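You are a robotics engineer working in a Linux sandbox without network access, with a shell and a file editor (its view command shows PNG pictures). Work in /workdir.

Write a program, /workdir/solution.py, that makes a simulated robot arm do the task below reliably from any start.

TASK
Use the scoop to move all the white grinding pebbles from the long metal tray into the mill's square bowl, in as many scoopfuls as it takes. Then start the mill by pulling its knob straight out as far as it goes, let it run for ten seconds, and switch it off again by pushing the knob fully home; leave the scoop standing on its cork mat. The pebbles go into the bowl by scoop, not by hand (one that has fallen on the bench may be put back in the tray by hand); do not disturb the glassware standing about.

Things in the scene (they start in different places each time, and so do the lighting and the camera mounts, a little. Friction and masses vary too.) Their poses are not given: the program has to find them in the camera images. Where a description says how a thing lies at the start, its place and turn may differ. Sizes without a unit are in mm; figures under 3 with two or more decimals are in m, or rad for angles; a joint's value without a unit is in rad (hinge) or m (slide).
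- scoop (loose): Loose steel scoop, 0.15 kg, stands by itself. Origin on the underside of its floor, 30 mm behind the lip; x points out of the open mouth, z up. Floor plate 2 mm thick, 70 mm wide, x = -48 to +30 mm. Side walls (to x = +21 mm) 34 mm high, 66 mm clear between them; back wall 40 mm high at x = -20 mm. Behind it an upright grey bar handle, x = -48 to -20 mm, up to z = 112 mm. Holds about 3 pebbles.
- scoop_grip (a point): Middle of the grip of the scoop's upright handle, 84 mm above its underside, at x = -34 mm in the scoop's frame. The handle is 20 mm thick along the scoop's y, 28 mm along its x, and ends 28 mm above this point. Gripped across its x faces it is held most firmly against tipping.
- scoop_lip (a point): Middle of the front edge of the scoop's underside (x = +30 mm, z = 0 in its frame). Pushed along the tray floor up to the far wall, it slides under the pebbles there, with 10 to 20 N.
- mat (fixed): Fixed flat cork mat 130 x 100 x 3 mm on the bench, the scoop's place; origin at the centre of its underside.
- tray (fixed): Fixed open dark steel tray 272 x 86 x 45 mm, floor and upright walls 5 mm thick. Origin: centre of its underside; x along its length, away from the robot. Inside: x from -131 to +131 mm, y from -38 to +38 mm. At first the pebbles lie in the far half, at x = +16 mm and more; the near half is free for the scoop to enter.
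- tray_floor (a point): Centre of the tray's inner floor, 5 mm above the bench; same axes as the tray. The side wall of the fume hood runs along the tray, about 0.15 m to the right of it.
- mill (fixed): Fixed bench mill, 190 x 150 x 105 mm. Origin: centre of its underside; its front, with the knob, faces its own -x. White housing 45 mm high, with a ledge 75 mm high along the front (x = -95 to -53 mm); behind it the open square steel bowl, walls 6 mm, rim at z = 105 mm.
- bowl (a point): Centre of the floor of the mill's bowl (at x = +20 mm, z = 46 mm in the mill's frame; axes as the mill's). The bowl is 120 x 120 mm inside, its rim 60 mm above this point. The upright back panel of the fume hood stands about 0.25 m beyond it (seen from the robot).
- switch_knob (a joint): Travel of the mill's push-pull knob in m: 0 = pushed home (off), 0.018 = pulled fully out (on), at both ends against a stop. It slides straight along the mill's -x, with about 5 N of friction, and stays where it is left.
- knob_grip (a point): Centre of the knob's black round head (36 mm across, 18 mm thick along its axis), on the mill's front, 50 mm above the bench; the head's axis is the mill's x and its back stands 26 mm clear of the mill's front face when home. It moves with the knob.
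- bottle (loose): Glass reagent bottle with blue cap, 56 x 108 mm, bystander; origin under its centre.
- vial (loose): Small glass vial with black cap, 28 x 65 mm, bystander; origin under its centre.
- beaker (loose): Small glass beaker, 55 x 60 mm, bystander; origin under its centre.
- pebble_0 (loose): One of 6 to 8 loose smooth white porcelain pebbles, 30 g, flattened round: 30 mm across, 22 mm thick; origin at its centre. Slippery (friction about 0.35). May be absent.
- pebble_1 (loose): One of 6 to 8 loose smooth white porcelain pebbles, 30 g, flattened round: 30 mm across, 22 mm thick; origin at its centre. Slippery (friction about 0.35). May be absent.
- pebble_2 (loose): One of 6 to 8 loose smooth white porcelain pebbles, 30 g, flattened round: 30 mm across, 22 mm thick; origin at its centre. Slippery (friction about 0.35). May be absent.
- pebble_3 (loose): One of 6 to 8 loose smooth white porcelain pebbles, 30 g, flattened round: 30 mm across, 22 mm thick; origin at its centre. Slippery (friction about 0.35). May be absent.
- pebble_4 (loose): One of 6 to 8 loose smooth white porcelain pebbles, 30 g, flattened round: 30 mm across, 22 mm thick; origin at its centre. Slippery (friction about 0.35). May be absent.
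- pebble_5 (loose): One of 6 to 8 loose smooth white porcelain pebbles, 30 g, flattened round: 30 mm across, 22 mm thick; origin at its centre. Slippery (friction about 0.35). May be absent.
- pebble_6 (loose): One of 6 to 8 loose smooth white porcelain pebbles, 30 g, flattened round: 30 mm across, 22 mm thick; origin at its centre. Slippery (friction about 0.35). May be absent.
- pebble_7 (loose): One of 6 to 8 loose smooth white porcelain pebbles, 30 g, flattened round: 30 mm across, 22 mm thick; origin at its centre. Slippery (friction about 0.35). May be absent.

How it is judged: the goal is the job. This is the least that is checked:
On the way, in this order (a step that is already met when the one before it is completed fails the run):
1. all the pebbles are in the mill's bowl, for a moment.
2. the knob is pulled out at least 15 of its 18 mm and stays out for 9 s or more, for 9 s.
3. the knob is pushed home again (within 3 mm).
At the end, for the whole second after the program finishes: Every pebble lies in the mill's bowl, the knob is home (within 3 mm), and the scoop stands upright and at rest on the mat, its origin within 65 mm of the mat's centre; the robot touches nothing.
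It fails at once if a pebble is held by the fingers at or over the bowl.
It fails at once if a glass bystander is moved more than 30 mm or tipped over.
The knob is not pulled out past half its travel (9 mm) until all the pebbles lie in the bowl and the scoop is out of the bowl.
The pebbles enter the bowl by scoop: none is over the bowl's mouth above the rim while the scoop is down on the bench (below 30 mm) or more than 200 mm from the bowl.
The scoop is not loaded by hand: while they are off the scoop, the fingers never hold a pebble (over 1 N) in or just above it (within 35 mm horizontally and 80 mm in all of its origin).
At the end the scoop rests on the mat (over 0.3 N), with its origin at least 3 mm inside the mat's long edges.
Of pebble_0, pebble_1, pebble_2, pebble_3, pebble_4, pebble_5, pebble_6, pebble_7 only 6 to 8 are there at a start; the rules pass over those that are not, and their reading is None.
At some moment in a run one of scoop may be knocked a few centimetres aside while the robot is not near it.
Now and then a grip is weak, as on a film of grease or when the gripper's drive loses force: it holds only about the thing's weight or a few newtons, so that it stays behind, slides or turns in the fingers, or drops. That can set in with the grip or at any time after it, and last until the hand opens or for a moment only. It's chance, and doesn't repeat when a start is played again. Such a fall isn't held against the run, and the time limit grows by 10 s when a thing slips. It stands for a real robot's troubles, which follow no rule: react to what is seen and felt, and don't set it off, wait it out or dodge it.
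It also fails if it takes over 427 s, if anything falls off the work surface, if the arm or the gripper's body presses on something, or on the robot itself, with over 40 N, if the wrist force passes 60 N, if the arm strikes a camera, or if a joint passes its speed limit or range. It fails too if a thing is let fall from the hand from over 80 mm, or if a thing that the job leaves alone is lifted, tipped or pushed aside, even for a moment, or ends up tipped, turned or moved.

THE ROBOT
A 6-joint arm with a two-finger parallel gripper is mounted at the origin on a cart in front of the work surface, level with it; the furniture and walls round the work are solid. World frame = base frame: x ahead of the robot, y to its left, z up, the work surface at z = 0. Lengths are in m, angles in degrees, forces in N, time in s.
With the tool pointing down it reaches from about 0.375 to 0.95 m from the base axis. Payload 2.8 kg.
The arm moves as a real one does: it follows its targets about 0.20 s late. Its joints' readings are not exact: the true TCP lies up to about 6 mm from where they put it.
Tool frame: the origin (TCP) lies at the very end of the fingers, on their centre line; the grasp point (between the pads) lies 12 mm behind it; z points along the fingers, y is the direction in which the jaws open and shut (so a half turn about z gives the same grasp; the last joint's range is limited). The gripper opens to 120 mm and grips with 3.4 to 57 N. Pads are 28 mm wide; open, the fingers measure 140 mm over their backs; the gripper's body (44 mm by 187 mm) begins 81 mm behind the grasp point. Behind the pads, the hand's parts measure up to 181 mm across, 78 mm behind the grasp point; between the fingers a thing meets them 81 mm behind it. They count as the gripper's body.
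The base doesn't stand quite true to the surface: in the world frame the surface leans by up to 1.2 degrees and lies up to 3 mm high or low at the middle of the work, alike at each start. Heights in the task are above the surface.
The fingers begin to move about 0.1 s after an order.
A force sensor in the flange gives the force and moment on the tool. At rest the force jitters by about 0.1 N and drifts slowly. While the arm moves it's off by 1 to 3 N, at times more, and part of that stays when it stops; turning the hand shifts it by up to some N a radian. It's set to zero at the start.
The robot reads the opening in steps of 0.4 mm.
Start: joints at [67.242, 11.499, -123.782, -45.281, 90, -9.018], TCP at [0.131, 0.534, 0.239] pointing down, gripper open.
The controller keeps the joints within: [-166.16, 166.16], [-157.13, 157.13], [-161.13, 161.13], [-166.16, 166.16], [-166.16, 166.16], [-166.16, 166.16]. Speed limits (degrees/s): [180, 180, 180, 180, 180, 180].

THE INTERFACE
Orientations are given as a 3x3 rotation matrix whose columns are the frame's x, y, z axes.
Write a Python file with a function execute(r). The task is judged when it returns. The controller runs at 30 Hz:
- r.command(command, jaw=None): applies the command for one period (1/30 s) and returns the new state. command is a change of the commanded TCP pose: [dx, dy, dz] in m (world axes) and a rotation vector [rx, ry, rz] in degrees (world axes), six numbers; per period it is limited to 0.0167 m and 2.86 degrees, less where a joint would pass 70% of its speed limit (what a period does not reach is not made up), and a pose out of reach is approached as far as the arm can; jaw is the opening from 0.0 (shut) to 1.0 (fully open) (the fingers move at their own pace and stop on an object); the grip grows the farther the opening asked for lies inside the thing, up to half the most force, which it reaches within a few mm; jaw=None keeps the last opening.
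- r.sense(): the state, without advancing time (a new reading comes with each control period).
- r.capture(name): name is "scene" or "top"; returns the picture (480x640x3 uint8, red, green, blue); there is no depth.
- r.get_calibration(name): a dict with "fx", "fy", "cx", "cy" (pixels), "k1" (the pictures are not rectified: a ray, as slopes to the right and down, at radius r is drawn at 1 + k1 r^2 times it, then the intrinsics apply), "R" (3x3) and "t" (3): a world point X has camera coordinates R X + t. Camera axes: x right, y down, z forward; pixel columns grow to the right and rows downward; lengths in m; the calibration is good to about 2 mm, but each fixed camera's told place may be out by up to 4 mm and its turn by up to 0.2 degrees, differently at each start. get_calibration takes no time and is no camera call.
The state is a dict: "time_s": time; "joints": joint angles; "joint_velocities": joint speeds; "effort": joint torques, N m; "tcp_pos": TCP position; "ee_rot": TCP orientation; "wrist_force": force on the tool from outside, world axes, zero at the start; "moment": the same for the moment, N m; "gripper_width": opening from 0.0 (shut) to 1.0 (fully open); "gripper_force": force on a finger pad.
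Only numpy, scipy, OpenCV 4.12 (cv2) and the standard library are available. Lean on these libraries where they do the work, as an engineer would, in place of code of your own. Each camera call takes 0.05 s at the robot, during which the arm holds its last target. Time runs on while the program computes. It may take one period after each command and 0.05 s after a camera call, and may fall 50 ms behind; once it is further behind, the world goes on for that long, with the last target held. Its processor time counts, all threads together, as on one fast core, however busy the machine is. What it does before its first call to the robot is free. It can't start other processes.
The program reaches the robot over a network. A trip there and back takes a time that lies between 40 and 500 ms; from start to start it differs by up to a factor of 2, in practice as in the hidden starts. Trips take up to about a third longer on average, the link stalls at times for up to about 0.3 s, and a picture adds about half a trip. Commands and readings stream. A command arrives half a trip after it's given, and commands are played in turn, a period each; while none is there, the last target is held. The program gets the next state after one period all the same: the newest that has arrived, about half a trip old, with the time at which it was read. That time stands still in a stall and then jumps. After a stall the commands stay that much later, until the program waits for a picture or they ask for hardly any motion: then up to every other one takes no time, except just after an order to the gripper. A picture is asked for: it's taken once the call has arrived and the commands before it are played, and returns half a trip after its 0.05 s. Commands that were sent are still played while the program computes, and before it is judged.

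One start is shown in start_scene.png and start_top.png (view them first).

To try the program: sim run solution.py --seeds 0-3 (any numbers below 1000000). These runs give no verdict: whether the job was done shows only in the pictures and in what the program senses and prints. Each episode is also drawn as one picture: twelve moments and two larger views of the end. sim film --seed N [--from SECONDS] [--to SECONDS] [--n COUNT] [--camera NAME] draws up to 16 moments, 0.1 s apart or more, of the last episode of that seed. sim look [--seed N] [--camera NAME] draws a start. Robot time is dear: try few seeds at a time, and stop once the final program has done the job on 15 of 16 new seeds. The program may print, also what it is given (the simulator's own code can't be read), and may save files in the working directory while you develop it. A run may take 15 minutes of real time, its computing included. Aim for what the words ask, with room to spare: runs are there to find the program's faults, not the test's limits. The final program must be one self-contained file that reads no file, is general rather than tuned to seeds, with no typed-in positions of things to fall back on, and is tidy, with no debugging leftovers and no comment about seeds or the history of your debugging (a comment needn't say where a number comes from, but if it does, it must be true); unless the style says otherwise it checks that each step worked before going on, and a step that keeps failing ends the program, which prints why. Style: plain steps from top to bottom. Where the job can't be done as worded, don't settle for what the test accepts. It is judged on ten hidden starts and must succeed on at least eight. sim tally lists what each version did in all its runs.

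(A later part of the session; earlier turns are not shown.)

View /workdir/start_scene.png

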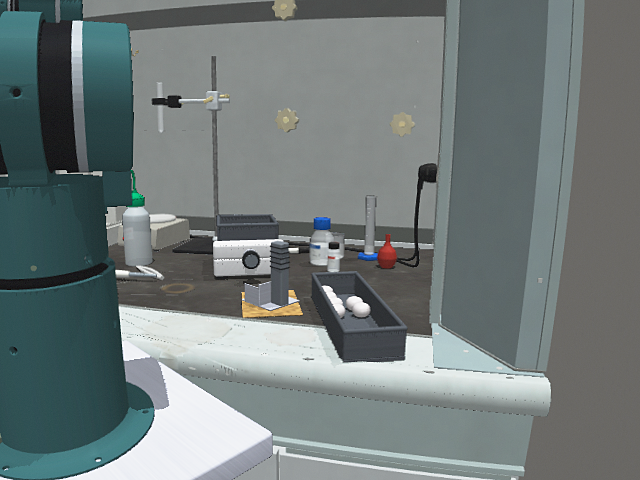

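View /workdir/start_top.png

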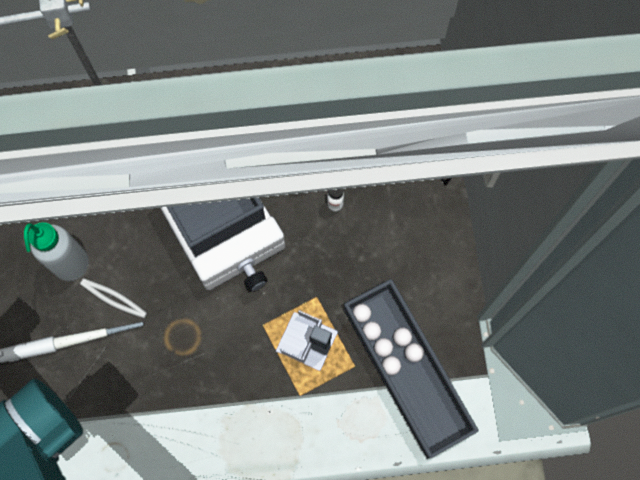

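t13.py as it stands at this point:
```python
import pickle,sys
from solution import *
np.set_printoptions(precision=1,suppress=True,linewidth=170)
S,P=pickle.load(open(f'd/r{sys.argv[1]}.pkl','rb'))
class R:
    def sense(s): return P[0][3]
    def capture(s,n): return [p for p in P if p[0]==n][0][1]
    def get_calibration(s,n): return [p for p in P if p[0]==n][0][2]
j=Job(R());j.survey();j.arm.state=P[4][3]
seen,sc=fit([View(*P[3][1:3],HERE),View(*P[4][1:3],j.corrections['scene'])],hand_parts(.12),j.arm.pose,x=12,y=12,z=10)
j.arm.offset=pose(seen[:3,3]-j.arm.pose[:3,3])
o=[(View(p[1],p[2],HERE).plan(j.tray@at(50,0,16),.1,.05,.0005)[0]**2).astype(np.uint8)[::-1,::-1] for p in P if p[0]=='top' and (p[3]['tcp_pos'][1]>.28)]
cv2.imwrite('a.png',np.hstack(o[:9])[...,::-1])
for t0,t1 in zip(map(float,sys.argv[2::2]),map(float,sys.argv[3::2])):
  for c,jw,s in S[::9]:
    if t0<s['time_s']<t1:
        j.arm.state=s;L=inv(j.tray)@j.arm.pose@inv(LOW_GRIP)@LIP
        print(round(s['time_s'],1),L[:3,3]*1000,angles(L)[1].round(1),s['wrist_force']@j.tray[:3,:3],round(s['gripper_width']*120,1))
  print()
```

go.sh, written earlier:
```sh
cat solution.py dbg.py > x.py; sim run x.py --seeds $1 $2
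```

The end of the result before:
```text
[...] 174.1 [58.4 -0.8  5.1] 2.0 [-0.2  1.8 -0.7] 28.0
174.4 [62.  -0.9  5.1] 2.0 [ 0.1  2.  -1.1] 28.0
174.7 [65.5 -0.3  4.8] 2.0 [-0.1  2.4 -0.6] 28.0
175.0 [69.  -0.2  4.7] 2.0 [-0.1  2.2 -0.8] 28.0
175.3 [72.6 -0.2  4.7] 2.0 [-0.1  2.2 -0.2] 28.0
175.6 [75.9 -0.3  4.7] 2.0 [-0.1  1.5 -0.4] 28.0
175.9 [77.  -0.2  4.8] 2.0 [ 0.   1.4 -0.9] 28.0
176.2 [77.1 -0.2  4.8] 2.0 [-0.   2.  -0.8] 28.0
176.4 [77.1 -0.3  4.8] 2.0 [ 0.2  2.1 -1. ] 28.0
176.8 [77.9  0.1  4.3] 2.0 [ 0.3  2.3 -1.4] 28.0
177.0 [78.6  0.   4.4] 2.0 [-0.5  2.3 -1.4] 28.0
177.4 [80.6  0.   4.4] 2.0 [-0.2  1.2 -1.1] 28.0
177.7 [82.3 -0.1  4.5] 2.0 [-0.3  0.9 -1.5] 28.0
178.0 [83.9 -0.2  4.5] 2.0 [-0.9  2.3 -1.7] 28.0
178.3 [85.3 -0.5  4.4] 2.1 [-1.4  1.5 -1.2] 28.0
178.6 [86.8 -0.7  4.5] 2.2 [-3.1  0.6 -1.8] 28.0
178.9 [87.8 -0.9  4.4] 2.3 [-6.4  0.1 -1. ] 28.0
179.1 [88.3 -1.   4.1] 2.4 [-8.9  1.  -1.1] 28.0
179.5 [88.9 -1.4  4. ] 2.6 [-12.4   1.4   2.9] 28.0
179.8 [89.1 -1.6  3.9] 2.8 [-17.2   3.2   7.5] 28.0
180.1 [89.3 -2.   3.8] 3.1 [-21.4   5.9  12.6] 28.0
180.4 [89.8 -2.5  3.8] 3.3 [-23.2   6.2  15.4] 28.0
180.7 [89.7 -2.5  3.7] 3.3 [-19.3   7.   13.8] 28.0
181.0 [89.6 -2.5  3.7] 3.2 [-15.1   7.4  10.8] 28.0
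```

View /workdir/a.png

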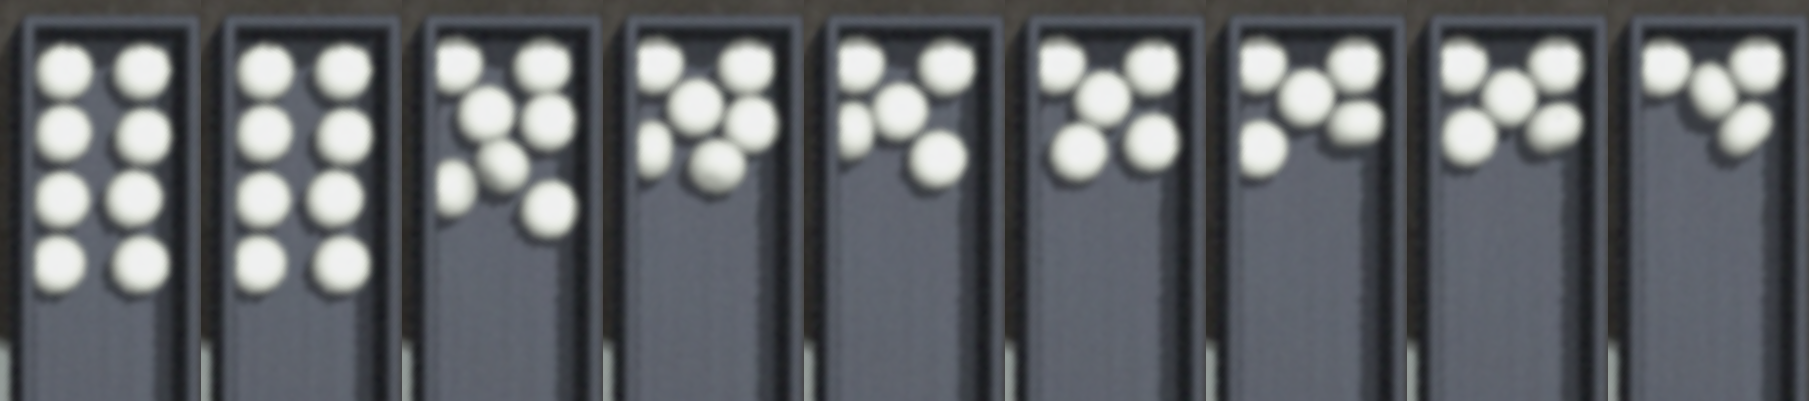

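```bash
cd /workdir; sim film --seed 107 --from 178 --to 185.5 --n 16 --camera top; python3 t13.py 1f25d3 180 186 347 356; python3 - <<'E'
import pickle,cv2,numpy as np
S,P=pickle.load(open('d/r1f25d3.pkl','rb'))
o=[cv2.resize(p[1][190:320,290:420],None,fx=3.5,fy=3.5,interpolation=cv2.INTER_CUBIC) for p in P if p[0]=='scene' and p[3]['gripper_width']<.5 and .45<p[3]['tcp_pos'][0] and p[3]['tcp_pos'][1]<.2 and p[3]['ee_rot'][2,2]>-.95]
cv2.imwrite('a.png',np.vstack([np.hstack(o[:4]),np.hstack(o[4:8])])[...,::-1])
E
ls -t pics | head -1
```

View /workdir/a.png

View /workdir/pics/part_4_107.png

```text
picture: /workdir/pics/part_4_107.png
180.1 [89.3 -2.   3.8] 3.1 [-21.4   5.9  12.6] 28.0
180.4 [89.8 -2.5  3.8] 3.3 [-23.2   6.2  15.4] 28.0
180.7 [89.7 -2.5  3.7] 3.3 [-19.3   7.   13.8] 28.0
181.0 [89.6 -2.5  3.7] 3.2 [-15.1   7.4  10.8] 28.0
181.3 [89.1 -1.8  4. ] 2.6 [-5.4 -0.6 -1.3] 28.0
181.6 [88.9 -1.6  4.6] 2.2 [-5.  -1.1 -2.6] 28.0
181.9 [90.3 -2.   8.9] 0.1 [-2.4 -0.8 -2.1] 28.0
182.2 [86.6  0.6 12. ] -3.0 [ 1.4  2.2 -1.5] 28.0
182.5 [82.7 -0.3 17.6] -6.7 [ 0.7  2.3 -1.6] 28.0
182.8 [80.4 -0.4 22.7] -10.2 [ 0.1  2.6 -0.9] 28.0
183.1 [77.8 -0.4 28.1] -13.9 [ 0.6  2.7 -1.7] 28.0
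183.4 [75.2 -0.3 33. ] -17.3 [ 1.   2.1 -0.8] 28.0
183.7 [72.2 -0.3 37.5] -20.6 [ 0.1  1.8 -0.8] 28.0
184.0 [71.2 -0.3 39.5] -21.9 [ 0.6  2.  -1.7] 28.0
184.3 [71.1  0.4 39.8] -22.0 [ 0.8  2.2 -2.2] 28.0
184.6 [71.3 -0.2 51.5] -22.0 [-0.1  2.9 -1.5] 28.0
184.9 [71.3 -0.3 66. ] -22.0 [-0.6  1.8 -1.7] 28.0
185.2 [71.3 -0.3 73.9] -22.0 [ 0.7  1.1 -1.5] 28.0
185.5 [71.2 -0.  74.4] -22.0 [ 1.1  1.3 -1.7] 28.0

347.0 [68.7 -0.2  4.2] 2.1 [0.4 1.9 0.3] 28.0
347.3 [72.3 -1.1  4.9] 2.0 [-0.   1.9 -1.2] 28.0
347.6 [75.9 -1.2  5. ] 2.0 [-0.9  2.3 -0.1] 28.0
347.9 [79.6 -0.8  4.8] 2.0 [-0.2  1.6 -0.6] 28.0
348.2 [82.9 -0.6  4.6] 2.0 [-0.3  2.1 -0.4] 28.0
348.5 [86.2 -0.4  4.3] 2.0 [ 0.   2.1 -0.8] 28.0
348.8 [90.1 -0.4  4.5] 2.0 [ 0.6  1.7 -0.7] 28.0
349.1 [93.  -0.6  4.6] 2.0 [-0.1  2.  -0.7] 28.0
349.4 [96.2 -0.3  4.2] 2.1 [-0.4  1.6 -0.6] 28.0
349.7 [99.7 -0.5  4.4] 2.0 [-0.9  2.4 -1.1] 28.0
350.0 [101.   -0.4   4.5] 2.0 [-0.5  2.6 -0.9] 28.0
350.3 [101.1  -0.4   4.5] 2.0 [-0.2  2.5 -1.3] 28.0
350.6 [101.3  -0.5   4.6] 2.0 [ 0.2  2.1 -0.9] 28.0
350.9 [102.9  -0.5   4.6] 2.0 [ 0.   1.8 -1.4] 28.0
351.2 [104.5  -0.6   4.8] 2.0 [-0.3  0.9 -1.4] 28.0
351.5 [106.1  -0.3   4.3] 2.0 [-0.2  1.1 -1.5] 28.0
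351.8 [107.7  -0.4   4.4] 2.0 [-0.3  2.  -1.6] 28.0
352.1 [109.6  -0.6   4.6] 2.0 [-0.2  1.8 -1.2] 28.0
352.4 [111.5  -0.8   4.8] 2.0 [-1.2  1.6 -0.9] 28.0
352.7 [113.2  -0.5   4.4] 2.0 [-0.9  2.2 -1.8] 28.0
353.0 [114.3  -0.3   4.1] 2.1 [-2.3  2.3 -1.2] 28.0
353.3 [115.4  -0.4   4. ] 2.2 [-4.3  3.2 -1.5] 28.0
353.6 [119.6  -0.8   4.9] 1.8 [-2.4  2.6 -1.5] 28.0
353.9 [120.   -0.3   4.3] 2.1 [-4.9  2.8 -1.4] 28.0
354.2 [120.5  -0.2   3.9] 2.2 [-7.3  2.9 -0.7] 28.0
354.5 [120.9  -0.5   3.7] 2.5 [-10.9   3.8   2.5] 28.0
354.8 [121.2  -0.8   3.6] 2.6 [-14.3   6.3   4.9] 28.0
355.1 [121.4  -0.9   3.6] 2.6 [-14.9   6.8   8.2] 28.0
355.4 [121.4  -0.9   3.6] 2.7 [-14.8   6.7   8.3] 28.0
355.7 [121.4  -0.9   3.6] 2.7 [-14.7   7.1   8.2] 28.0

part_4_107.png
Traceback (most recent call last):
  File "<stdin>", line 4, in <module>
ValueError: need at least one array to concatenate
```

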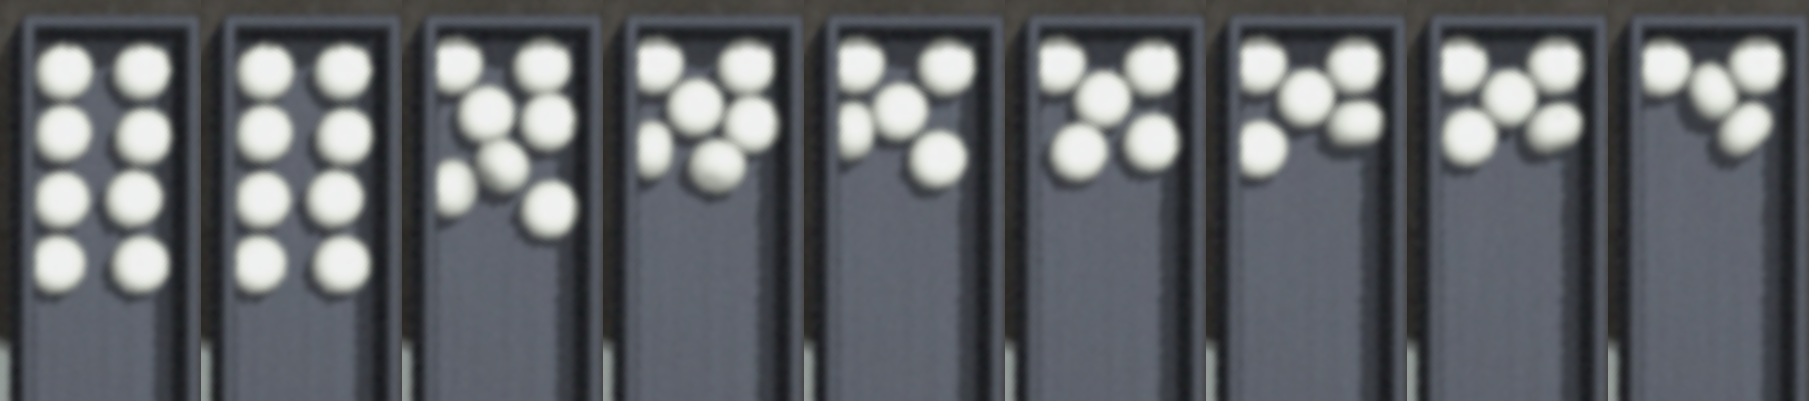

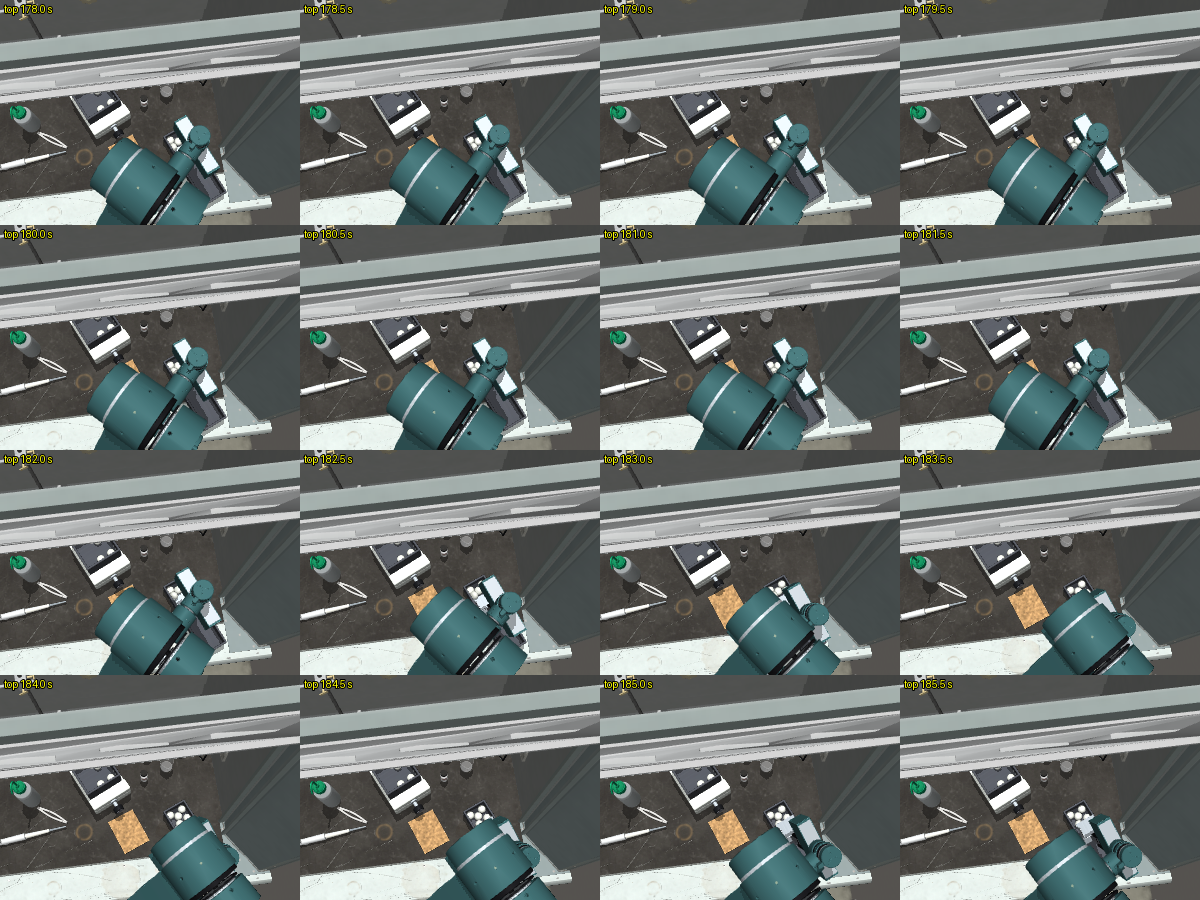

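```bash
cd /workdir && cat solution.py
```

```bash
cd /workdir && cat dbg.py go.sh t13.py; sim tally; ls
```

```text
"""Scoop the pebbles from the tray into the mill, stand the scoop on its mat and run the mill for ten seconds.

Things are found by laying their edges on the edges in the two cameras' pictures. All poses are
4x4 matrices in the world as the top camera sees it; the scene camera and the arm are aligned to
that at the start. The hand's frame has its origin at the fingertips, x along the jaws' travel
and z up the hand, so that a hand pointing straight down has no pitch or roll.
"""
import contextlib
import itertools

import cv2
import numpy as np
from scipy.optimize import minimize
from scipy.spatial.transform import Rotation

MM = 0.001
PERIOD = 1 / 30
HERE = np.eye(4)


class Failure(Exception):
    """The job cannot go on."""


class Slip(Exception):
    """The scoop is no longer held as it was gripped."""


# ---------------------------------------------------------------- geometry

def pose(xyz=(0, 0, 0), yaw=0.0, pitch=0.0, roll=0.0):
    """A pose from a place in m and angles in degrees; positive pitch is nose down."""
    T = np.eye(4)
    T[:3, :3] = Rotation.from_euler("ZYX", [yaw, pitch, roll], degrees=True).as_matrix()
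    T[:3, 3] = xyz
    return T


def at(x=0.0, y=0.0, z=0.0, **turn):
    """A pose from a place in mm."""
    return pose(np.array([x, y, z]) * MM, **turn)


def angles(T):
    """Yaw, pitch and roll. Yaw runs from -80 to 280 degrees, the span that the last joint serves."""
    yaw, pitch, roll = Rotation.from_matrix(T[:3, :3]).as_euler("ZYX", degrees=True)
    return np.array([(yaw + 80) % 360 - 80, pitch, roll])


def inv(T):
    return np.linalg.inv(T)


def apply(T, points):
    return np.asarray(points, float) @ T[:3, :3].T + T[:3, 3]


def place_in(frame, T):
    """Where T's origin lies in frame, in mm."""
    return (inv(frame) @ T)[:3, 3] / MM


def turn_between(A, B):
    return np.degrees(Rotation.from_matrix(A[:3, :3].T @ B[:3, :3]).magnitude())


def at_height(T, z):
    T = T.copy()
    T[2, 3] = z
    return T


class Shape:
    """Boxes (x0, x1, y0, y1, z0, z1) and rings about x (x, radius) in mm, as points along their edges."""

    def __init__(self, boxes, rings=(), step=4.0):
        boxes = np.array(boxes, float).reshape(-1, 3, 2)
        points, tangents = [], []
        for box, axis in itertools.product(boxes, range(3)):
            count = int((box[axis, 1] - box[axis, 0]) / step)
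            along = np.linspace(*box[axis], count + 2)[1:-1] if count > 1 else []
            for point in itertools.product(*[along if k == axis else box[k] for k in range(3)]):
                points.append(point)
                tangents.append(np.eye(3)[axis])
        for x, radius in rings:
            for a in np.arange(0, 2 * np.pi, step / radius / 2):
                points.append((x, radius * np.cos(a), radius * np.sin(a)))
                tangents.append((0, -np.sin(a), np.cos(a)))
        self.boxes, self.points, self.tangents = boxes * MM, np.array(points) * MM, np.array(tangents)

    def hides(self, points, eye):
        """Which points lie behind one of the boxes as seen from eye, all in the shape's frame."""
        ray = (eye - points)[:, None, :, None] + 1e-12
        cuts = (self.boxes + [0.3 * MM, -0.3 * MM] - points[:, None, :, None]) / ray
        return (cuts.min(3).max(2).clip(0) < cuts.max(3).min(2)).any(1)

    def gap(self, T, points):
        """The least distance between the boxes, placed at T, and the points."""
        points = apply(inv(T), points)[:, None]
        return np.linalg.norm(points - points.clip(self.boxes[..., 0], self.boxes[..., 1]), axis=2).min(initial=1)


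TRAY = Shape([(-136, 136, -43, -38, 0, 45), (-136, 136, 38, 43, 0, 45),
              (-136, -131, -43, 43, 0, 45), (131, 136, -43, 43, 0, 45)])
MILL = Shape([(-94, -53, -74, 74, 1, 74), (-53, 94, -74, 74, 1, 44),
              (-46, -40, -66, 66, 45, 105), (80, 86, -66, 66, 45, 105),
              (-46, 86, -66, -60, 45, 105), (-46, 86, 60, 66, 45, 105)])
KNOB = Shape([(-8, 8, -3, 3, -3, 3)], rings=[(-9, 18), (9, 18)])
MAT = Shape([(-65, 65, -50, 50, 2, 3)])
SCOOP = Shape([(-48, 30, -35, 35, 0, 2), (-20, 21, -35, -33, 2, 34), (-20, 21, 33, 35, 2, 34),
               (-22, -20, -35, 35, 2, 40), (-48, -20, -10, 10, 2, 112)], step=3.0)
HAND = Shape([(-93.5, 93.5, -22, 22, 100, 182), (-87.5, 87.5, -20.5, 20.5, 182, 182.5)])
FINGER = Shape([(-5, 5, -13.5, 13.5, 0, 88)], step=3.0)
MILL_ROOM = Shape([(-95, 95, -75, 75, 0, 75), (-139, -95, -18, 18, 0, 75)])     # with the knob and the space below it
KNOB_ROOM = Shape([(-144, -95, -42, 42, 0, 120)])      # taken by the open fingers about the knob at home

KNOB_HOME = at(-130, 0, 50)             # in the mill's frame
LOW_GRIP = at(-34, 0, 56)               # the hand in the scoop's frame, across the handle's x faces: firm for scooping
HIGH_GRIP = at(-34, 0, 78)              # the same with the fingertips above the mill's knob and ledge
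LIP, HEEL = at(30), at(-48)             # front and rear edge of the scoop's underside
TCP_IN_HAND = pose(yaw=-90, roll=180)
WORK_CENTRE, WORK_REACH = (0.52, 0.15), 0.25    # the part of the bench that is searched
CARRY_HEIGHT = 135 * MM                 # of the scoop's underside: clears the bowl and the glassware
CARRY_PITCH = -22                       # leaning back keeps the pebbles against the back wall
PUSH_PITCH = 2                          # nose down, so that the lip is what meets the floor


def hand_parts(opening):
    x = opening / MM / 2 + 5
    return [(HAND, HERE), (FINGER, at(x)), (FINGER, at(-x))]


# ---------------------------------------------------------------- vision

class View:
    """One picture with its camera model."""

    def __init__(self, image, calibration, correction):
        self.focal = np.array([calibration["fx"], calibration["fy"]])
        self.centre = np.array([calibration["cx"], calibration["cy"]])
        self.k1 = calibration["k1"]
        told = np.eye(4)
        told[:3, :3], told[:3, 3] = calibration["R"], calibration["t"]
        self.from_world = told @ correction
        self.eye = inv(self.from_world)[:3, 3]
        self.tone = cv2.GaussianBlur(np.sqrt(image.astype(np.float32)), (0, 0), 0.7)
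        self.gradient = cv2.Scharr(self.tone, -1, 1, 0) / 32, cv2.Scharr(self.tone, -1, 0, 1) / 32

    def project(self, points):
        p = apply(self.from_world, points)
        slope = p[..., :2] / p[..., 2:]
        return slope * (1 + self.k1 * (slope ** 2).sum(-1, keepdims=True)) * self.focal + self.centre

    def plan(self, frame, half_x, half_y, cell):
        """The picture redrawn on a rectangle in frame's xy plane (rows along x), and the cells' places."""
        ticks = [np.arange(-half, half + cell / 2, cell) for half in (half_x, half_y)]
        places = apply(frame, np.stack(np.meshgrid(*ticks, [0], indexing="ij"), -1)[:, :, 0])
        return cv2.remap(self.tone, self.project(places).astype(np.float32), None, cv2.INTER_LINEAR,
                         borderMode=cv2.BORDER_REPLICATE), places

    def edges(self, shape, T, others=()):
        """Indices of the shape's edge points in sight; others are (shape, pose) that may hide them."""
        world = apply(T, shape.points)
        hidden = np.zeros(len(world), bool)
        for other, place in [(shape, T), *others]:
            hidden |= other.hides(apply(inv(place), world), apply(inv(place), self.eye))
        return np.flatnonzero(~hidden)

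    def contrast(self, points, tangents):
        """For rows of edge points, how much more the picture changes across the edge than along it."""
        here = self.project(points)
        along = self.project(points + MM * tangents) - here
        length = np.linalg.norm(along, axis=-1)
        u, v = np.moveaxis(along / (length[..., None] + 1e-9), -1, 0)[..., None]
        gx, gy = (cv2.remap(g, here.astype(np.float32), None, cv2.INTER_LINEAR) for g in self.gradient)
        across, lengthwise = np.linalg.norm(gx * v - gy * u, axis=-1), np.linalg.norm(gx * u + gy * v, axis=-1)
        return (np.sqrt(across + 0.1) - np.sqrt(lengthwise + 0.1)) * length / length.max(-1, keepdims=True)


def search(view, shape, centre, reach, base, level, yaws, count):
    """The likeliest poses of a shape standing at height base within reach of centre.

    Its edge directions are correlated with those in a plan view drawn at height level."""
    cell = 2 * MM
    size = np.linalg.norm(shape.points[:, :2], axis=1).max() + 0.03
    plan, places = view.plan(pose((*centre, level)), reach + size, reach + size, cell)
    gx, gy = cv2.Scharr(plan, -1, 0, 1) / 32, cv2.Scharr(plan, -1, 1, 0) / 32
    field = np.dstack([(gx * gx - gy * gy).sum(2), 2 * (gx * gy).sum(2)])
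    field = cv2.GaussianBlur(field / ((gx * gx + gy * gy).sum(2, keepdims=True) + 0.1), (0, 0), 0.8)
    n = int(size / cell)
    found = []
    for yaw in yaws:
        T = pose((*centre, base), yaw)
        seen = view.edges(shape, T)
        seen = seen[shape.tangents[seen, 2] ** 2 < 0.5]
        ray = apply(T, shape.points[seen]) - view.eye
        flat = (view.eye + ray * (level - view.eye[2]) / ray[:, 2:])[:, :2] - centre
        i, j = (np.round(flat / cell).astype(int) + n).clip(0, 2 * n).T
        twice = 2 * (np.arctan2(shape.tangents[seen, 1], shape.tangents[seen, 0]) + np.radians(yaw))
        template = np.zeros((2 * n + 1, 2 * n + 1, 2), np.float32)
        template[i, j] = -np.c_[np.cos(twice), np.sin(twice)]
        _, score, _, (j, i) = cv2.minMaxLoc(cv2.matchTemplate(field, template, cv2.TM_CCORR))
        found.append((score, pose((*places[i + n, j + n, :2], base), yaw)))
    return [T for _, T in sorted(found, key=lambda item: -item[0])[:count]]


def fit(views, parts, guess, others=(), **reach):
    """Move guess until the edges of its parts, (shape, pose in it), lie on those in the pictures.

    reach names the free coordinates (x, y, z in mm; yaw, pitch, roll in degrees) and how far a
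    coarse grid extends either way along each; the fine fit may go a little beyond.
    Returns the pose and its mean edge contrast."""
    free = [["x", "y", "z", "yaw", "pitch", "roll"].index(name) for name in reach]
    solids = [*others, *((shape, guess @ T) for shape, T in parts)]
    outlines = []
    for view in views:
        seen = [(shape, T, view.edges(shape, guess @ T, solids)) for shape, T in parts]
        if any(len(k) for _, _, k in seen):
            outlines.append((view, np.vstack([apply(T, shape.points[k]) for shape, T, k in seen]),
                             np.vstack([shape.tangents[k] @ T[:3, :3].T for shape, T, k in seen])))
    if not outlines:
        return guess, 0.0

    def poses(values):
        change = np.zeros((len(values), 6))
        change[:, free] = values
        T = np.tile(np.eye(4), (len(values), 1, 1))
        T[:, :3, :3] = Rotation.from_euler("ZYX", change[:, 3:], degrees=True).as_matrix()
        T[:, :3, 3] = change[:, :3] * MM
        return guess @ T

    def scores(values, stride=1):
        T = poses(np.atleast_2d(values))
        turn, shift = T[:, :3, :3].transpose(0, 2, 1), T[:, None, :3, 3]
        return np.hstack([view.contrast(points[::stride] @ turn + shift, tangents[::stride] @ turn)
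                          for view, points, tangents in outlines]).mean(1)

    grid = np.array(list(itertools.product(*[np.arange(-far, far + 1, 2.0) for far in reach.values()])))
    coarse = np.concatenate([scores(rows, 3) for rows in np.array_split(grid, len(grid) // 200 + 1)])
    bounds = [(-far - 6, far + 6) for far in reach.values()]
    tries = [minimize(lambda values: -scores(values)[0], start, method="Nelder-Mead", bounds=bounds, options={
        "initial_simplex": start + np.eye(len(free) + 1, len(free)), "xatol": 0.1, "fatol": 1e-3})
        for start in grid[np.argsort(-coarse)[:3]]]
    best = min(tries, key=lambda attempt: attempt.fun)
    return poses([best.x])[0], -best.fun


def find(view, parts, centre, reach, base, level, yaws):
    """The pose of an upright thing, and its mean edge contrast."""
    guesses = search(view, parts[0][0], centre, reach, base, level, yaws, 6)
    return max((fit([view], parts, guess, x=0, y=0, yaw=0) for guess in guesses), key=lambda result: result[1])


def find_pebbles(view, frame, half_x, half_y, least):
    """Centres of the pale discs of a pebble's size within a rectangle, no less round than least (0 to 1)."""
    cell, margin = 1.5 * MM, 24 * MM
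    plan, places = view.plan(frame, half_x + margin, half_y + margin, cell)
    grey = plan.min(2)
    slope = np.dstack([cv2.Scharr(grey, -1, 0, 1), cv2.Scharr(grey, -1, 1, 0)]) / 32
    slope /= np.linalg.norm(slope, axis=2, keepdims=True) + 0.12
    spokes = np.moveaxis(np.mgrid[-12:13, -12:13], 0, -1) * cell
    radius = np.linalg.norm(spokes, axis=2, keepdims=True)
    ring = np.exp(-((radius - 13.5 * MM) / (2 * MM)) ** 2)
    inward = -spokes / (radius + 1e-9) * ring / ring.sum()
    roundness = sum(cv2.filter2D(slope[..., k], -1, inward[..., k]) for k in range(2))
    pale = cv2.blur(grey, (7, 7)) > 10.5
    peaks = (roundness == cv2.dilate(roundness, np.ones((15, 15)))) & (roundness > least) & pale
    return places[peaks & (np.abs(apply(inv(frame), places)[..., :2]) <= (half_x, half_y)).all(-1)]


def warmth(view, centres):
    """How much redder than blue the picture is about the given points, leaving out what is burnt out."""
    tones = np.reshape([view.plan(pose(p), 10 * MM, 10 * MM, MM)[0] for p in centres], (-1, 3))
    tones = tones[tones.max(1) < 15.7]
    return np.median(tones[:, 0] - tones[:, 2]) if len(tones) else -np.inf


# ---------------------------------------------------------------- motion

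class Arm:
    """Streams hand poses to the controller, and watches the wrist force and the grip meanwhile."""

    def __init__(self, robot):
        self.robot = robot
        self.state = robot.sense()
        self.offset = np.eye(4)         # from the arm's own readings to the cameras' world
        self.target = self.pose
        self.jaw = 120 * MM
        self.watch_grip = False         # whether to raise Slip when the fingers lose the scoop's handle
        self.last_held = 0.0            # when they last had it
        self.zero = np.zeros(3)         # the wrist force when last at rest in free air

    @property
    def pose(self):
        T = np.eye(4)
        T[:3, :3], T[:3, 3] = self.state["ee_rot"], self.state["tcp_pos"]
        return self.offset @ T @ inv(TCP_IN_HAND)

    @property
    def opening(self):
        return self.state["gripper_width"] * 120 * MM

    def grips(self, width):
        return abs(self.opening - width) < 4 * MM and self.state["gripper_force"] > 20

    def step(self, T):
        turn = Rotation.from_matrix(T[:3, :3] @ self.target[:3, :3].T).as_rotvec(degrees=True)
        self.state = self.robot.command([*(T[:3, 3] - self.target[:3, 3]), *turn], self.jaw / (120 * MM))
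        self.target = T
        if not self.watch_grip or self.grips(28 * MM):
            self.last_held = self.state["time_s"]
        elif self.state["time_s"] > self.last_held + 0.15:
< truncated lines 313-542 >
    def travel(self, goal):
        """Take the scoop at carrying height to above goal."""
        arm, tool = self.arm, self.held @ HEEL
        heel = arm.target @ tool
        if heel[2, 3] < CARRY_HEIGHT - 5 * MM:
            arm.move(at_height(heel, CARRY_HEIGHT), tool, speed=0.12)
        arm.move(at_height(goal @ HEEL, CARRY_HEIGHT), tool, speed=0.15 if self.loaded else 0.25)

    def set_down(self, place):
        """Lower the scoop on to place until it is felt to stand, and let go."""
        arm = self.arm
        arm.watch_grip = False
        if (arm.target @ self.held @ HEEL)[2, 3] > 55 * MM:
            arm.move(at_height(place, 28 * MM), self.held, speed=0.1)
        arm.settle()
        if not arm.move(at_height(place, 10 * MM), self.held, speed=0.008, spin=15, limit=6):
            arm.move(at_height(place, -4 * MM), self.held, speed=0.005, limit=4)
        self.let_go()

    def let_go(self):
        """Open the hand, park, and see where the scoop stands."""
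        last, self.held = self.arm.pose @ self.held, None
        self.arm.set_jaw(64 * MM)
        self.park()
        self.find_scoop(self.look("top"), last)

    def choose_place(self):
        """Crosswise and wholly on the mat, as near its middle as leaves the fingers room at the knob."""
        def merit(shift):
            points = apply(self.mat @ at(shift[0], shift[1] + 9, 3, yaw=90), SCOOP.points)
            return min(KNOB_ROOM.gap(self.mill, points) / MM, 40) - 0.1 * np.hypot(*shift)

        x, y = max(itertools.product(range(-27, 28, 9), (-8, 0, 8)), key=merit)
        return self.mat @ at(x, y + 9, 3, yaw=90)

    def slide_scoop_to_place(self):
        """Bring a scoop that was knocked aside back just above the bench: it may be partly under the knob."""
        self.say("moving the scoop to its place on the mat")
        if not self.grip_scoop(HIGH_GRIP):
            return
        arm, place = self.arm, at_height(self.place, 10 * MM)
        arm.watch_grip = False          # it cannot fall far, and where it ends up is looked at
        arm.go(at_height(self.scoop, 10 * MM), self.held, speed=0.02)
        if arm.move(pose(place[:3, 3], angles(self.scoop)[0]), self.held, speed=0.015, limit=8):
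            self.set_down(arm.target @ self.held)
        else:
            arm.move(place, self.held, spin=30)
            self.set_down(place)

    def keep_scoop_on_mat(self):
        """With the arm parked, see that the scoop stands in its place, and put it back if it does not."""
        self.find_scoop(self.look("top"), self.scoop)
        for _ in range(5):
            if np.linalg.norm(place_in(self.place, self.scoop)) < 10:
                return
            self.slide_scoop_to_place()
        raise Failure("the scoop does not stay on its mat")

    def recover(self, slip):
        """Get a slipping scoop standing and out of the hand, so that it can be gripped afresh."""
        self.say(f"slip: {slip}")
        self.arm.watch_grip = False
        self.arm.settle()
        if self.arm.opening < 15 * MM:
            self.let_go()
            return
        with contextlib.suppress(Slip):
            self.check_hold()           # notes where a shifted scoop now hangs
        scoop = self.arm.pose @ self.held
        if (scoop @ HEEL)[2, 3] < 52 * MM:
            self.set_down(pose(scoop[:3, 3], angles(scoop)[0]))
        else:
            self.travel(self.place @ at(pitch=CARRY_PITCH / 2))
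            self.set_down(self.place)

    # ------------------------------------------------------------ moving the pebbles

    def lip_at(self, x, y, z):
        """The lip's pose for pushing, at a place in the tray in mm."""
        return self.tray @ at(x, y, z, pitch=PUSH_PITCH)

    def enter_tray(self, x):
        """Lower the scoop between the tray's walls until its lip, at x, meets the floor; returns its y and z."""
        arm = self.arm
        self.travel(self.lip_at(x, 0, 0) @ inv(LIP))
        for y in (0, 2.5, -2.5, 5, -5):
            arm.go(self.lip_at(x, y, 58), self.held @ LIP, speed=0.12)
            self.held = self.check_hold()
            lip = self.held @ LIP
            arm.go(self.lip_at(x, y, 51), lip)
            if not arm.move(self.lip_at(x, y, 39), lip, speed=0.005, limit=5):
                break
            self.say("the scoop met the tray's rim")
        else:
            raise Failure("the scoop does not go into the tray")
        if arm.move(self.lip_at(x, y, 11), lip, speed=0.025, limit=10):
            raise Slip("the scoop is stopped above the tray's floor")
        if not arm.move(self.lip_at(x, y, -3), lip, speed=0.004, limit=4):
            raise Slip("the scoop gives way against the tray's floor")
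        z = place_in(self.tray, arm.target @ lip)[2] + 0.5
        arm.move(self.lip_at(x, y, z + 4), lip, speed=0.025)    # takes the load off the lip
        arm.move(self.lip_at(x + 6, y, z), lip, speed=0.012)
        arm.wait(0.3)
        return y, z

    def sweep(self, pebbles):
        """Push the scoop under the pebbles, leaving room at the far wall for those that it cannot hold.

        Returns whether the lip came near enough to that wall to be under the last of them."""
        start = apply(inv(self.tray), pebbles)[:, 0].min(initial=85 * MM) / MM - 22
        if start < -50:
            raise Failure("a pebble lies too near the tray's near wall to get the scoop behind it")
        rows_left = np.ceil(max(len(pebbles) - 4, 0) / 2)
        end = 132 - 30 * rows_left
        if len(pebbles) in (3, 4):      # two rows are a little longer than the scoop is deep
            end -= 6
        y, z = self.enter_tray(start)
        self.loaded = True
        arm, lip = self.arm, self.held @ LIP
        arm.move(self.lip_at(max(end - 25, start + 6), y, z), lip, speed=0.012, limit=12)
        arm.move(self.lip_at(end, y, z), lip, speed=0.006, limit=18)
        reached = place_in(self.tray, arm.pose @ lip)[0]
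        arm.move(self.lip_at(reached - 3, y, z), lip)
        return reached > 118

    def pour(self):
        """Carry the load over the bowl and tip it in from just inside the rim."""
        arm, lip = self.arm, self.held @ LIP
        bowl = self.mill @ at(20, yaw=-12)      # the turn keeps the wrist from the retort stand behind the mill
        self.travel(bowl @ at(-55, pitch=CARRY_PITCH) @ inv(HEEL))
        arm.settle()
        self.check_hold(pixels=9)       # the bowl leaves more room than the tray
        arm.watch_grip = False          # from here on, breaking off would spill the load
        arm.move(bowl @ at(22, 0, 124), lip, spin=25)
        arm.move(bowl @ at(0, 0, 96, pitch=35), lip, spin=22)
        for x in (-6, 0, -6):
            arm.move(bowl @ at(x, 0, 98, pitch=35), lip)
        arm.wait(0.5)
        arm.move(bowl @ at(10, 0, 136, pitch=PUSH_PITCH), lip, spin=35)
        self.loaded, arm.watch_grip = False, True
        arm.settle()
        self.check_hold(pixels=9)

    def empty_tray(self):
        """Scoop and pour until the tray is empty, then stand the scoop on its mat.

        Where the hood's sash hides the tray's far end, one more sweep follows the last pebble seen."""
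        swept_blind = False
        for _ in range(10):
            try:
                if self.loaded:         # set down after a slip, with its load
                    self.take_scoop()
                    self.pour()
                top = self.look("top")
                pebbles = self.pebbles_in_tray(top)
                self.say(f"{len(pebbles)} pebbles seen in the tray")
                empty = len(pebbles) == 0 and (swept_blind or self.tray_is_bare(top))
                if self.held is None:
                    if empty and np.linalg.norm(place_in(self.place, self.scoop)) < 70:
                        return
                    self.take_scoop()
                if empty:
                    self.travel(self.place)
                    self.set_down(self.place)
                    return
                swept_blind = self.sweep(pebbles) and len(pebbles) == 0
                self.lift_scoop()
                self.pour()
            except Slip as slip:
                self.recover(slip)
        raise Failure("the tray does not get empty")

    def things_on_bench(self):
        """Points on all that a low hand could meet. Bottles are known by their caps and stood in for by posts."""
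        def caps(colour, height):
            plan, places = self.first_view.plan(pose((*WORK_CENTRE, height)), 0.45, 0.45, 8 * MM)
            return places[plan[..., colour] > np.delete(plan, colour, 2).max(2) + 2]

        posts = [(caps(2, 0.1), 0.11), (caps(1, 0.16), 0.2), (self.discs_on_bench(self.first_view, 0.65), 0.07)]
        points = [(x + dx, y + dy, z) for feet, height in posts for x, y, _ in feet for z in np.linspace(0, height, 5)
                  for dx, dy in itertools.product((-0.014, 0.014), repeat=2)]
        things = [(TRAY, self.tray), (MILL, self.mill), (KNOB, self.mill @ KNOB_HOME), (SCOOP, self.scoop)]
        return np.vstack([np.reshape(points, (-1, 3)), *(apply(T, shape.points) for shape, T in things)])

    def pebble_grip(self, top, pebbles):
        """The hand's pose for gripping one of the pebbles on the bench, chosen to keep clearest of all else."""
        plan, places = top.plan(pose((*WORK_CENTRE, 10 * MM)), 0.35, 0.35, 4 * MM)
        pale = places[plan.min(2) > 10.5]
        clutter = pale[np.linalg.norm(pale[:, None] - pebbles, axis=2).min(1) > 20 * MM]
        around = np.vstack([self.things_on_bench(), clutter])

        def room(hand):
            others = [p for p in pebbles if np.linalg.norm(p[:2] - hand[:2, 3]) > MM]
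            near = around[np.linalg.norm(around[:, :2] - hand[:2, 3], axis=1) < 0.12]
            parts = [(shape, hand @ at(z=z) @ T) for shape, T in hand_parts(44 * MM) for z in (-10, 20)]
            return min([shape.gap(T, near) for shape, T in parts]
                       + [shape.gap(T, [p]) - 14 * MM for shape, T in parts for p in others])

        hands = [pose((*p[:2], 5 * MM), yaw) for p in pebbles if np.hypot(*p[:2]) > 0.37 for yaw in range(20, 200, 10)]
        hand = max(hands, key=room, default=None)
        if hand is None or room(hand) < MM:
            raise Failure("a fallen pebble lies where the fingers cannot get at it")
        return hand

    def return_to_tray(self, hand, x):
        """Try to grip a fallen pebble at the given pose and put it back into the tray at x mm."""
        arm = self.arm
        above = at_height(hand, self.parked[2, 3])
        arm.jaw = 44 * MM
        arm.move(above, speed=0.25, spin=70)
        arm.go(at_height(hand, 27 * MM), speed=0.12)
        if not arm.move(hand, speed=0.004, limit=5):
            arm.set_jaw(0)
            if arm.grips(27 * MM) or arm.grips(30 * MM):
                arm.move(above)
                arm.move(at_height(self.tray @ at(x), above[2, 3]), speed=0.25)
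                arm.go(self.tray @ at(x, 0, 20), speed=0.12)
                arm.move(self.tray @ at(x, 0, 12), speed=0.004, limit=5)
            arm.set_jaw(40 * MM)
        self.park()

    def fill_mill(self):
        """Empty the tray into the bowl, until no pebble is seen in the tray, on the scoop or on the bench."""
        for _ in range(3):
            self.empty_tray()
            top = self.look("top")
            for x in (95, 55, 15):
                fallen = self.fallen_pebbles(top)
                if fallen:
                    self.say(f"{len(fallen)} pebbles seen on the bench")
                    self.return_to_tray(self.pebble_grip(top, fallen), x)
                    top = self.look("top")
            self.find_scoop(top, self.scoop)
            self.loaded = self.pebble_on_scoop(top)
            if not (self.loaded or len(self.pebbles_in_tray(top)) or self.fallen_pebbles(top)):
                self.say("no pebble is left")
                return
        raise Failure("pebbles keep being left outside the bowl")

    # ------------------------------------------------------------ the knob

    def knob_grip(self, out, above=0):
        """The hand's pose for gripping the knob from above when that is out mm from home."""
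        return self.mill @ KNOB_HOME @ at(-out, 0, above - 12, yaw=90)

    def reach_knob(self, out):
        """Put the open fingers either side of the knob, once the scoop is seen to be out of their way."""
        arm = self.arm
        for _ in range(3):
            self.keep_scoop_on_mat()
            if self.hover(self.knob_grip(out, 110)):
                break
            self.park()
        else:
            raise Failure("the scoop does not stay on its mat")
        arm.jaw = 58 * MM
        arm.go(self.knob_grip(out, 110))
        arm.go(self.knob_grip(out, 40), speed=0.1)
        if arm.move(self.knob_grip(out), speed=0.02, limit=8):
            raise Failure("something is in the fingers' way at the knob")

    def slide_knob(self, sign, free):
        """Pull (sign 1) or push (-1) the knob to its stop, known to be at least free mm away, and let go.

        The stop is told by a force well above the knob's friction, which a slipping grip cannot give."""
        arm, guard = self.arm, {"limit": 10, "along": sign * self.mill[:3, 0]}
        for _ in range(4):
            arm.set_jaw(0)
            start = arm.target
            stopped = arm.grips(36 * MM) and (
                arm.move(start @ at(y=sign * free), speed=0.008, **guard)
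                or arm.move(start @ at(y=sign * 26), speed=0.003, **guard))
            arm.set_jaw(58 * MM)
            if stopped:
                return
            self.say("the fingers slipped on the knob")
            arm.go(self.knob_grip(9))   # the pads cover the knob anywhere in its travel
            free = 0
        raise Failure("the knob does not reach its stop")

    def start_mill(self):
        self.reach_knob(0)
        self.slide_knob(1, 17)
        self.say("the mill is on")

    def let_mill_run(self):
        """Wait out the ten seconds, of which letting go of the knob and gripping it again take about four."""
        until = self.arm.state["time_s"] + 10 - 4
        self.arm.go(self.knob_grip(18))
        while self.arm.state["time_s"] < until:
            self.arm.wait(0.1)

    def stop_mill(self):
        self.slide_knob(-1, 17)
        for _ in range(3):
            self.park()
            self.keep_scoop_on_mat()    # a scoop knocked aside can hide the knob
            out = self.knob_out(self.look("top"))
            if out < 2.5:
                self.say("the mill is off")
                return
            self.reach_knob(out / 2)
            self.slide_knob(-1, 0)
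        raise Failure("the knob does not go home")


def execute(r):
    job = Job(r)
    try:
        job.survey()
        job.fill_mill()
        job.start_mill()
        job.let_mill_run()
        job.stop_mill()
        job.keep_scoop_on_mat()
        job.say("done")
    except Failure as failure:
        job.say(f"stopped: {failure}")
```

```text

_execute=execute
PEAK=[0];NOTE=[]
def execute(r):
    import pickle,os
    S=[];P=[]
    class R:
        def sense(s): return r.sense()
        def get_calibration(s,n): return r.get_calibration(n)
        def command(s,c,j=None):
            st=r.command(c,j);S.append((c,j,st));PEAK[0]=max(PEAK[0],np.linalg.norm(st['wrist_force']));return st
        def capture(s,n):
            im=r.capture(n);P.append((n,im,r.get_calibration(n),r.sense()));return im
    k=os.urandom(3).hex();print('log',k)
    try: _execute(R())
    finally: pickle.dump((S,P),open(f'd/r{k}.pkl','wb'))
_say=Job.say
def say(self,t):
    _say(self,t+f'   [F {PEAK[0]:.0f}]');PEAK[0]=0
Job.say=say
cat solution.py dbg.py > x.py; sim run x.py --seeds $1 $2
import pickle,sys
from solution import *
np.set_printoptions(precision=1,suppress=True,linewidth=170)
S,P=pickle.load(open(f'd/r{sys.argv[1]}.pkl','rb'))
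class R:
    def sense(s): return P[0][3]
    def capture(s,n): return [p for p in P if p[0]==n][0][1]
    def get_calibration(s,n): return [p for p in P if p[0]==n][0][2]
j=Job(R());j.survey();j.arm.state=P[4][3]
seen,sc=fit([View(*P[3][1:3],HERE),View(*P[4][1:3],j.corrections['scene'])],hand_parts(.12),j.arm.pose,x=12,y=12,z=10)
j.arm.offset=pose(seen[:3,3]-j.arm.pose[:3,3])
o=[(View(p[1],p[2],HERE).plan(j.tray@at(50,0,16),.1,.05,.0005)[0]**2).astype(np.uint8)[::-1,::-1] for p in P if p[0]=='top' and (p[3]['tcp_pos'][1]>.28)]
cv2.imwrite('a.png',np.hstack(o[:9])[...,::-1])
for t0,t1 in zip(map(float,sys.argv[2::2]),map(float,sys.argv[3::2])):
  for c,jw,s in S[::9]:
    if t0<s['time_s']<t1:
        j.arm.state=s;L=inv(j.tray)@j.arm.pose@inv(LOW_GRIP)@LIP
        print(round(s['time_s'],1),L[:3,3]*1000,angles(L)[1].round(1),s['wrist_force']@j.tray[:3,:3],round(s['gripper_width']*120,1))
  print()
versions 1-5: 45 runs
version 6, x.py: 2 runs, on seeds 1-2; peak wrist force 51 N, highest fall 50 mm, largest shift of a thing to be left alone 0 mm
version 7, x.py: 6 runs, on seeds 3-8; peak wrist force 61 N, highest fall 56 mm, largest shift of a thing to be left alone 0 mm
version 8, x.py: 2 runs, on seeds 5-6; peak wrist force 29 N, highest fall 53 mm, largest shift of a thing to be left alone 0 mm
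version 9, f1.py: 1 runs, on seeds 4; peak wrist force 14 N, highest fall 57 mm, largest shift of a thing to be left alone 0 mm
version 10, f2.py: 1 runs, on seeds 9; peak wrist force 24 N, highest fall 52 mm, largest shift of a thing to be left alone 0 mm
version 11, f1.py: 1 runs, on seeds 9; peak wrist force 33 N, highest fall 53 mm, largest shift of a thing to be left alone 0 mm
version 12, f1.py: 1 runs, on seeds 9; peak wrist force 70 N, highest fall 41 mm, largest shift of a thing to be left alone 0 mm
version 13, f1.py: 1 runs, on seeds 9; peak wrist force 60 N, highest fall 57 mm, largest shift of a thing to be left alone 0 mm
version 14, f1.py: 1 runs, on seeds 9; peak wrist force 17 N, highest fall 44 mm, largest shift of a thing to be left alone 0 mm
version 15, f1.py: 1 runs, on seeds 9; peak wrist force 26 N, highest fall 55 mm, largest shift of a thing to be left alone 0 mm
version 16, x.py: 6 runs, on seeds 100-105; peak wrist force 61 N, highest fall 61 mm, largest shift of a thing to be left alone 0 mm
version 17, x.py: 5 runs, on seeds 103,106-109; peak wrist force 36 N, highest fall 55 mm, largest shift of a thing to be left alone 0 mm
The program as it stands hasn't run.
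a.png
b.png
d
dbg.py
e1.py
f1.py
f2.py
fault1.py
fault2.py
fitkin.py
go.sh
grab.py
kin.py
lib.py
mot.py
peb.py
pics
sh2.py
show.py
solution.py
start_scene.png
start_top.png
t1.py
t10.py
t11.py
t12.py
t13.py
t2.py
t3.py
t4.py
t5.py
t6.py
t7.py
t8.py
t9.py
vis.py
x.py
x1.py
z0.png
z1.png
z2.png
z4.png
```

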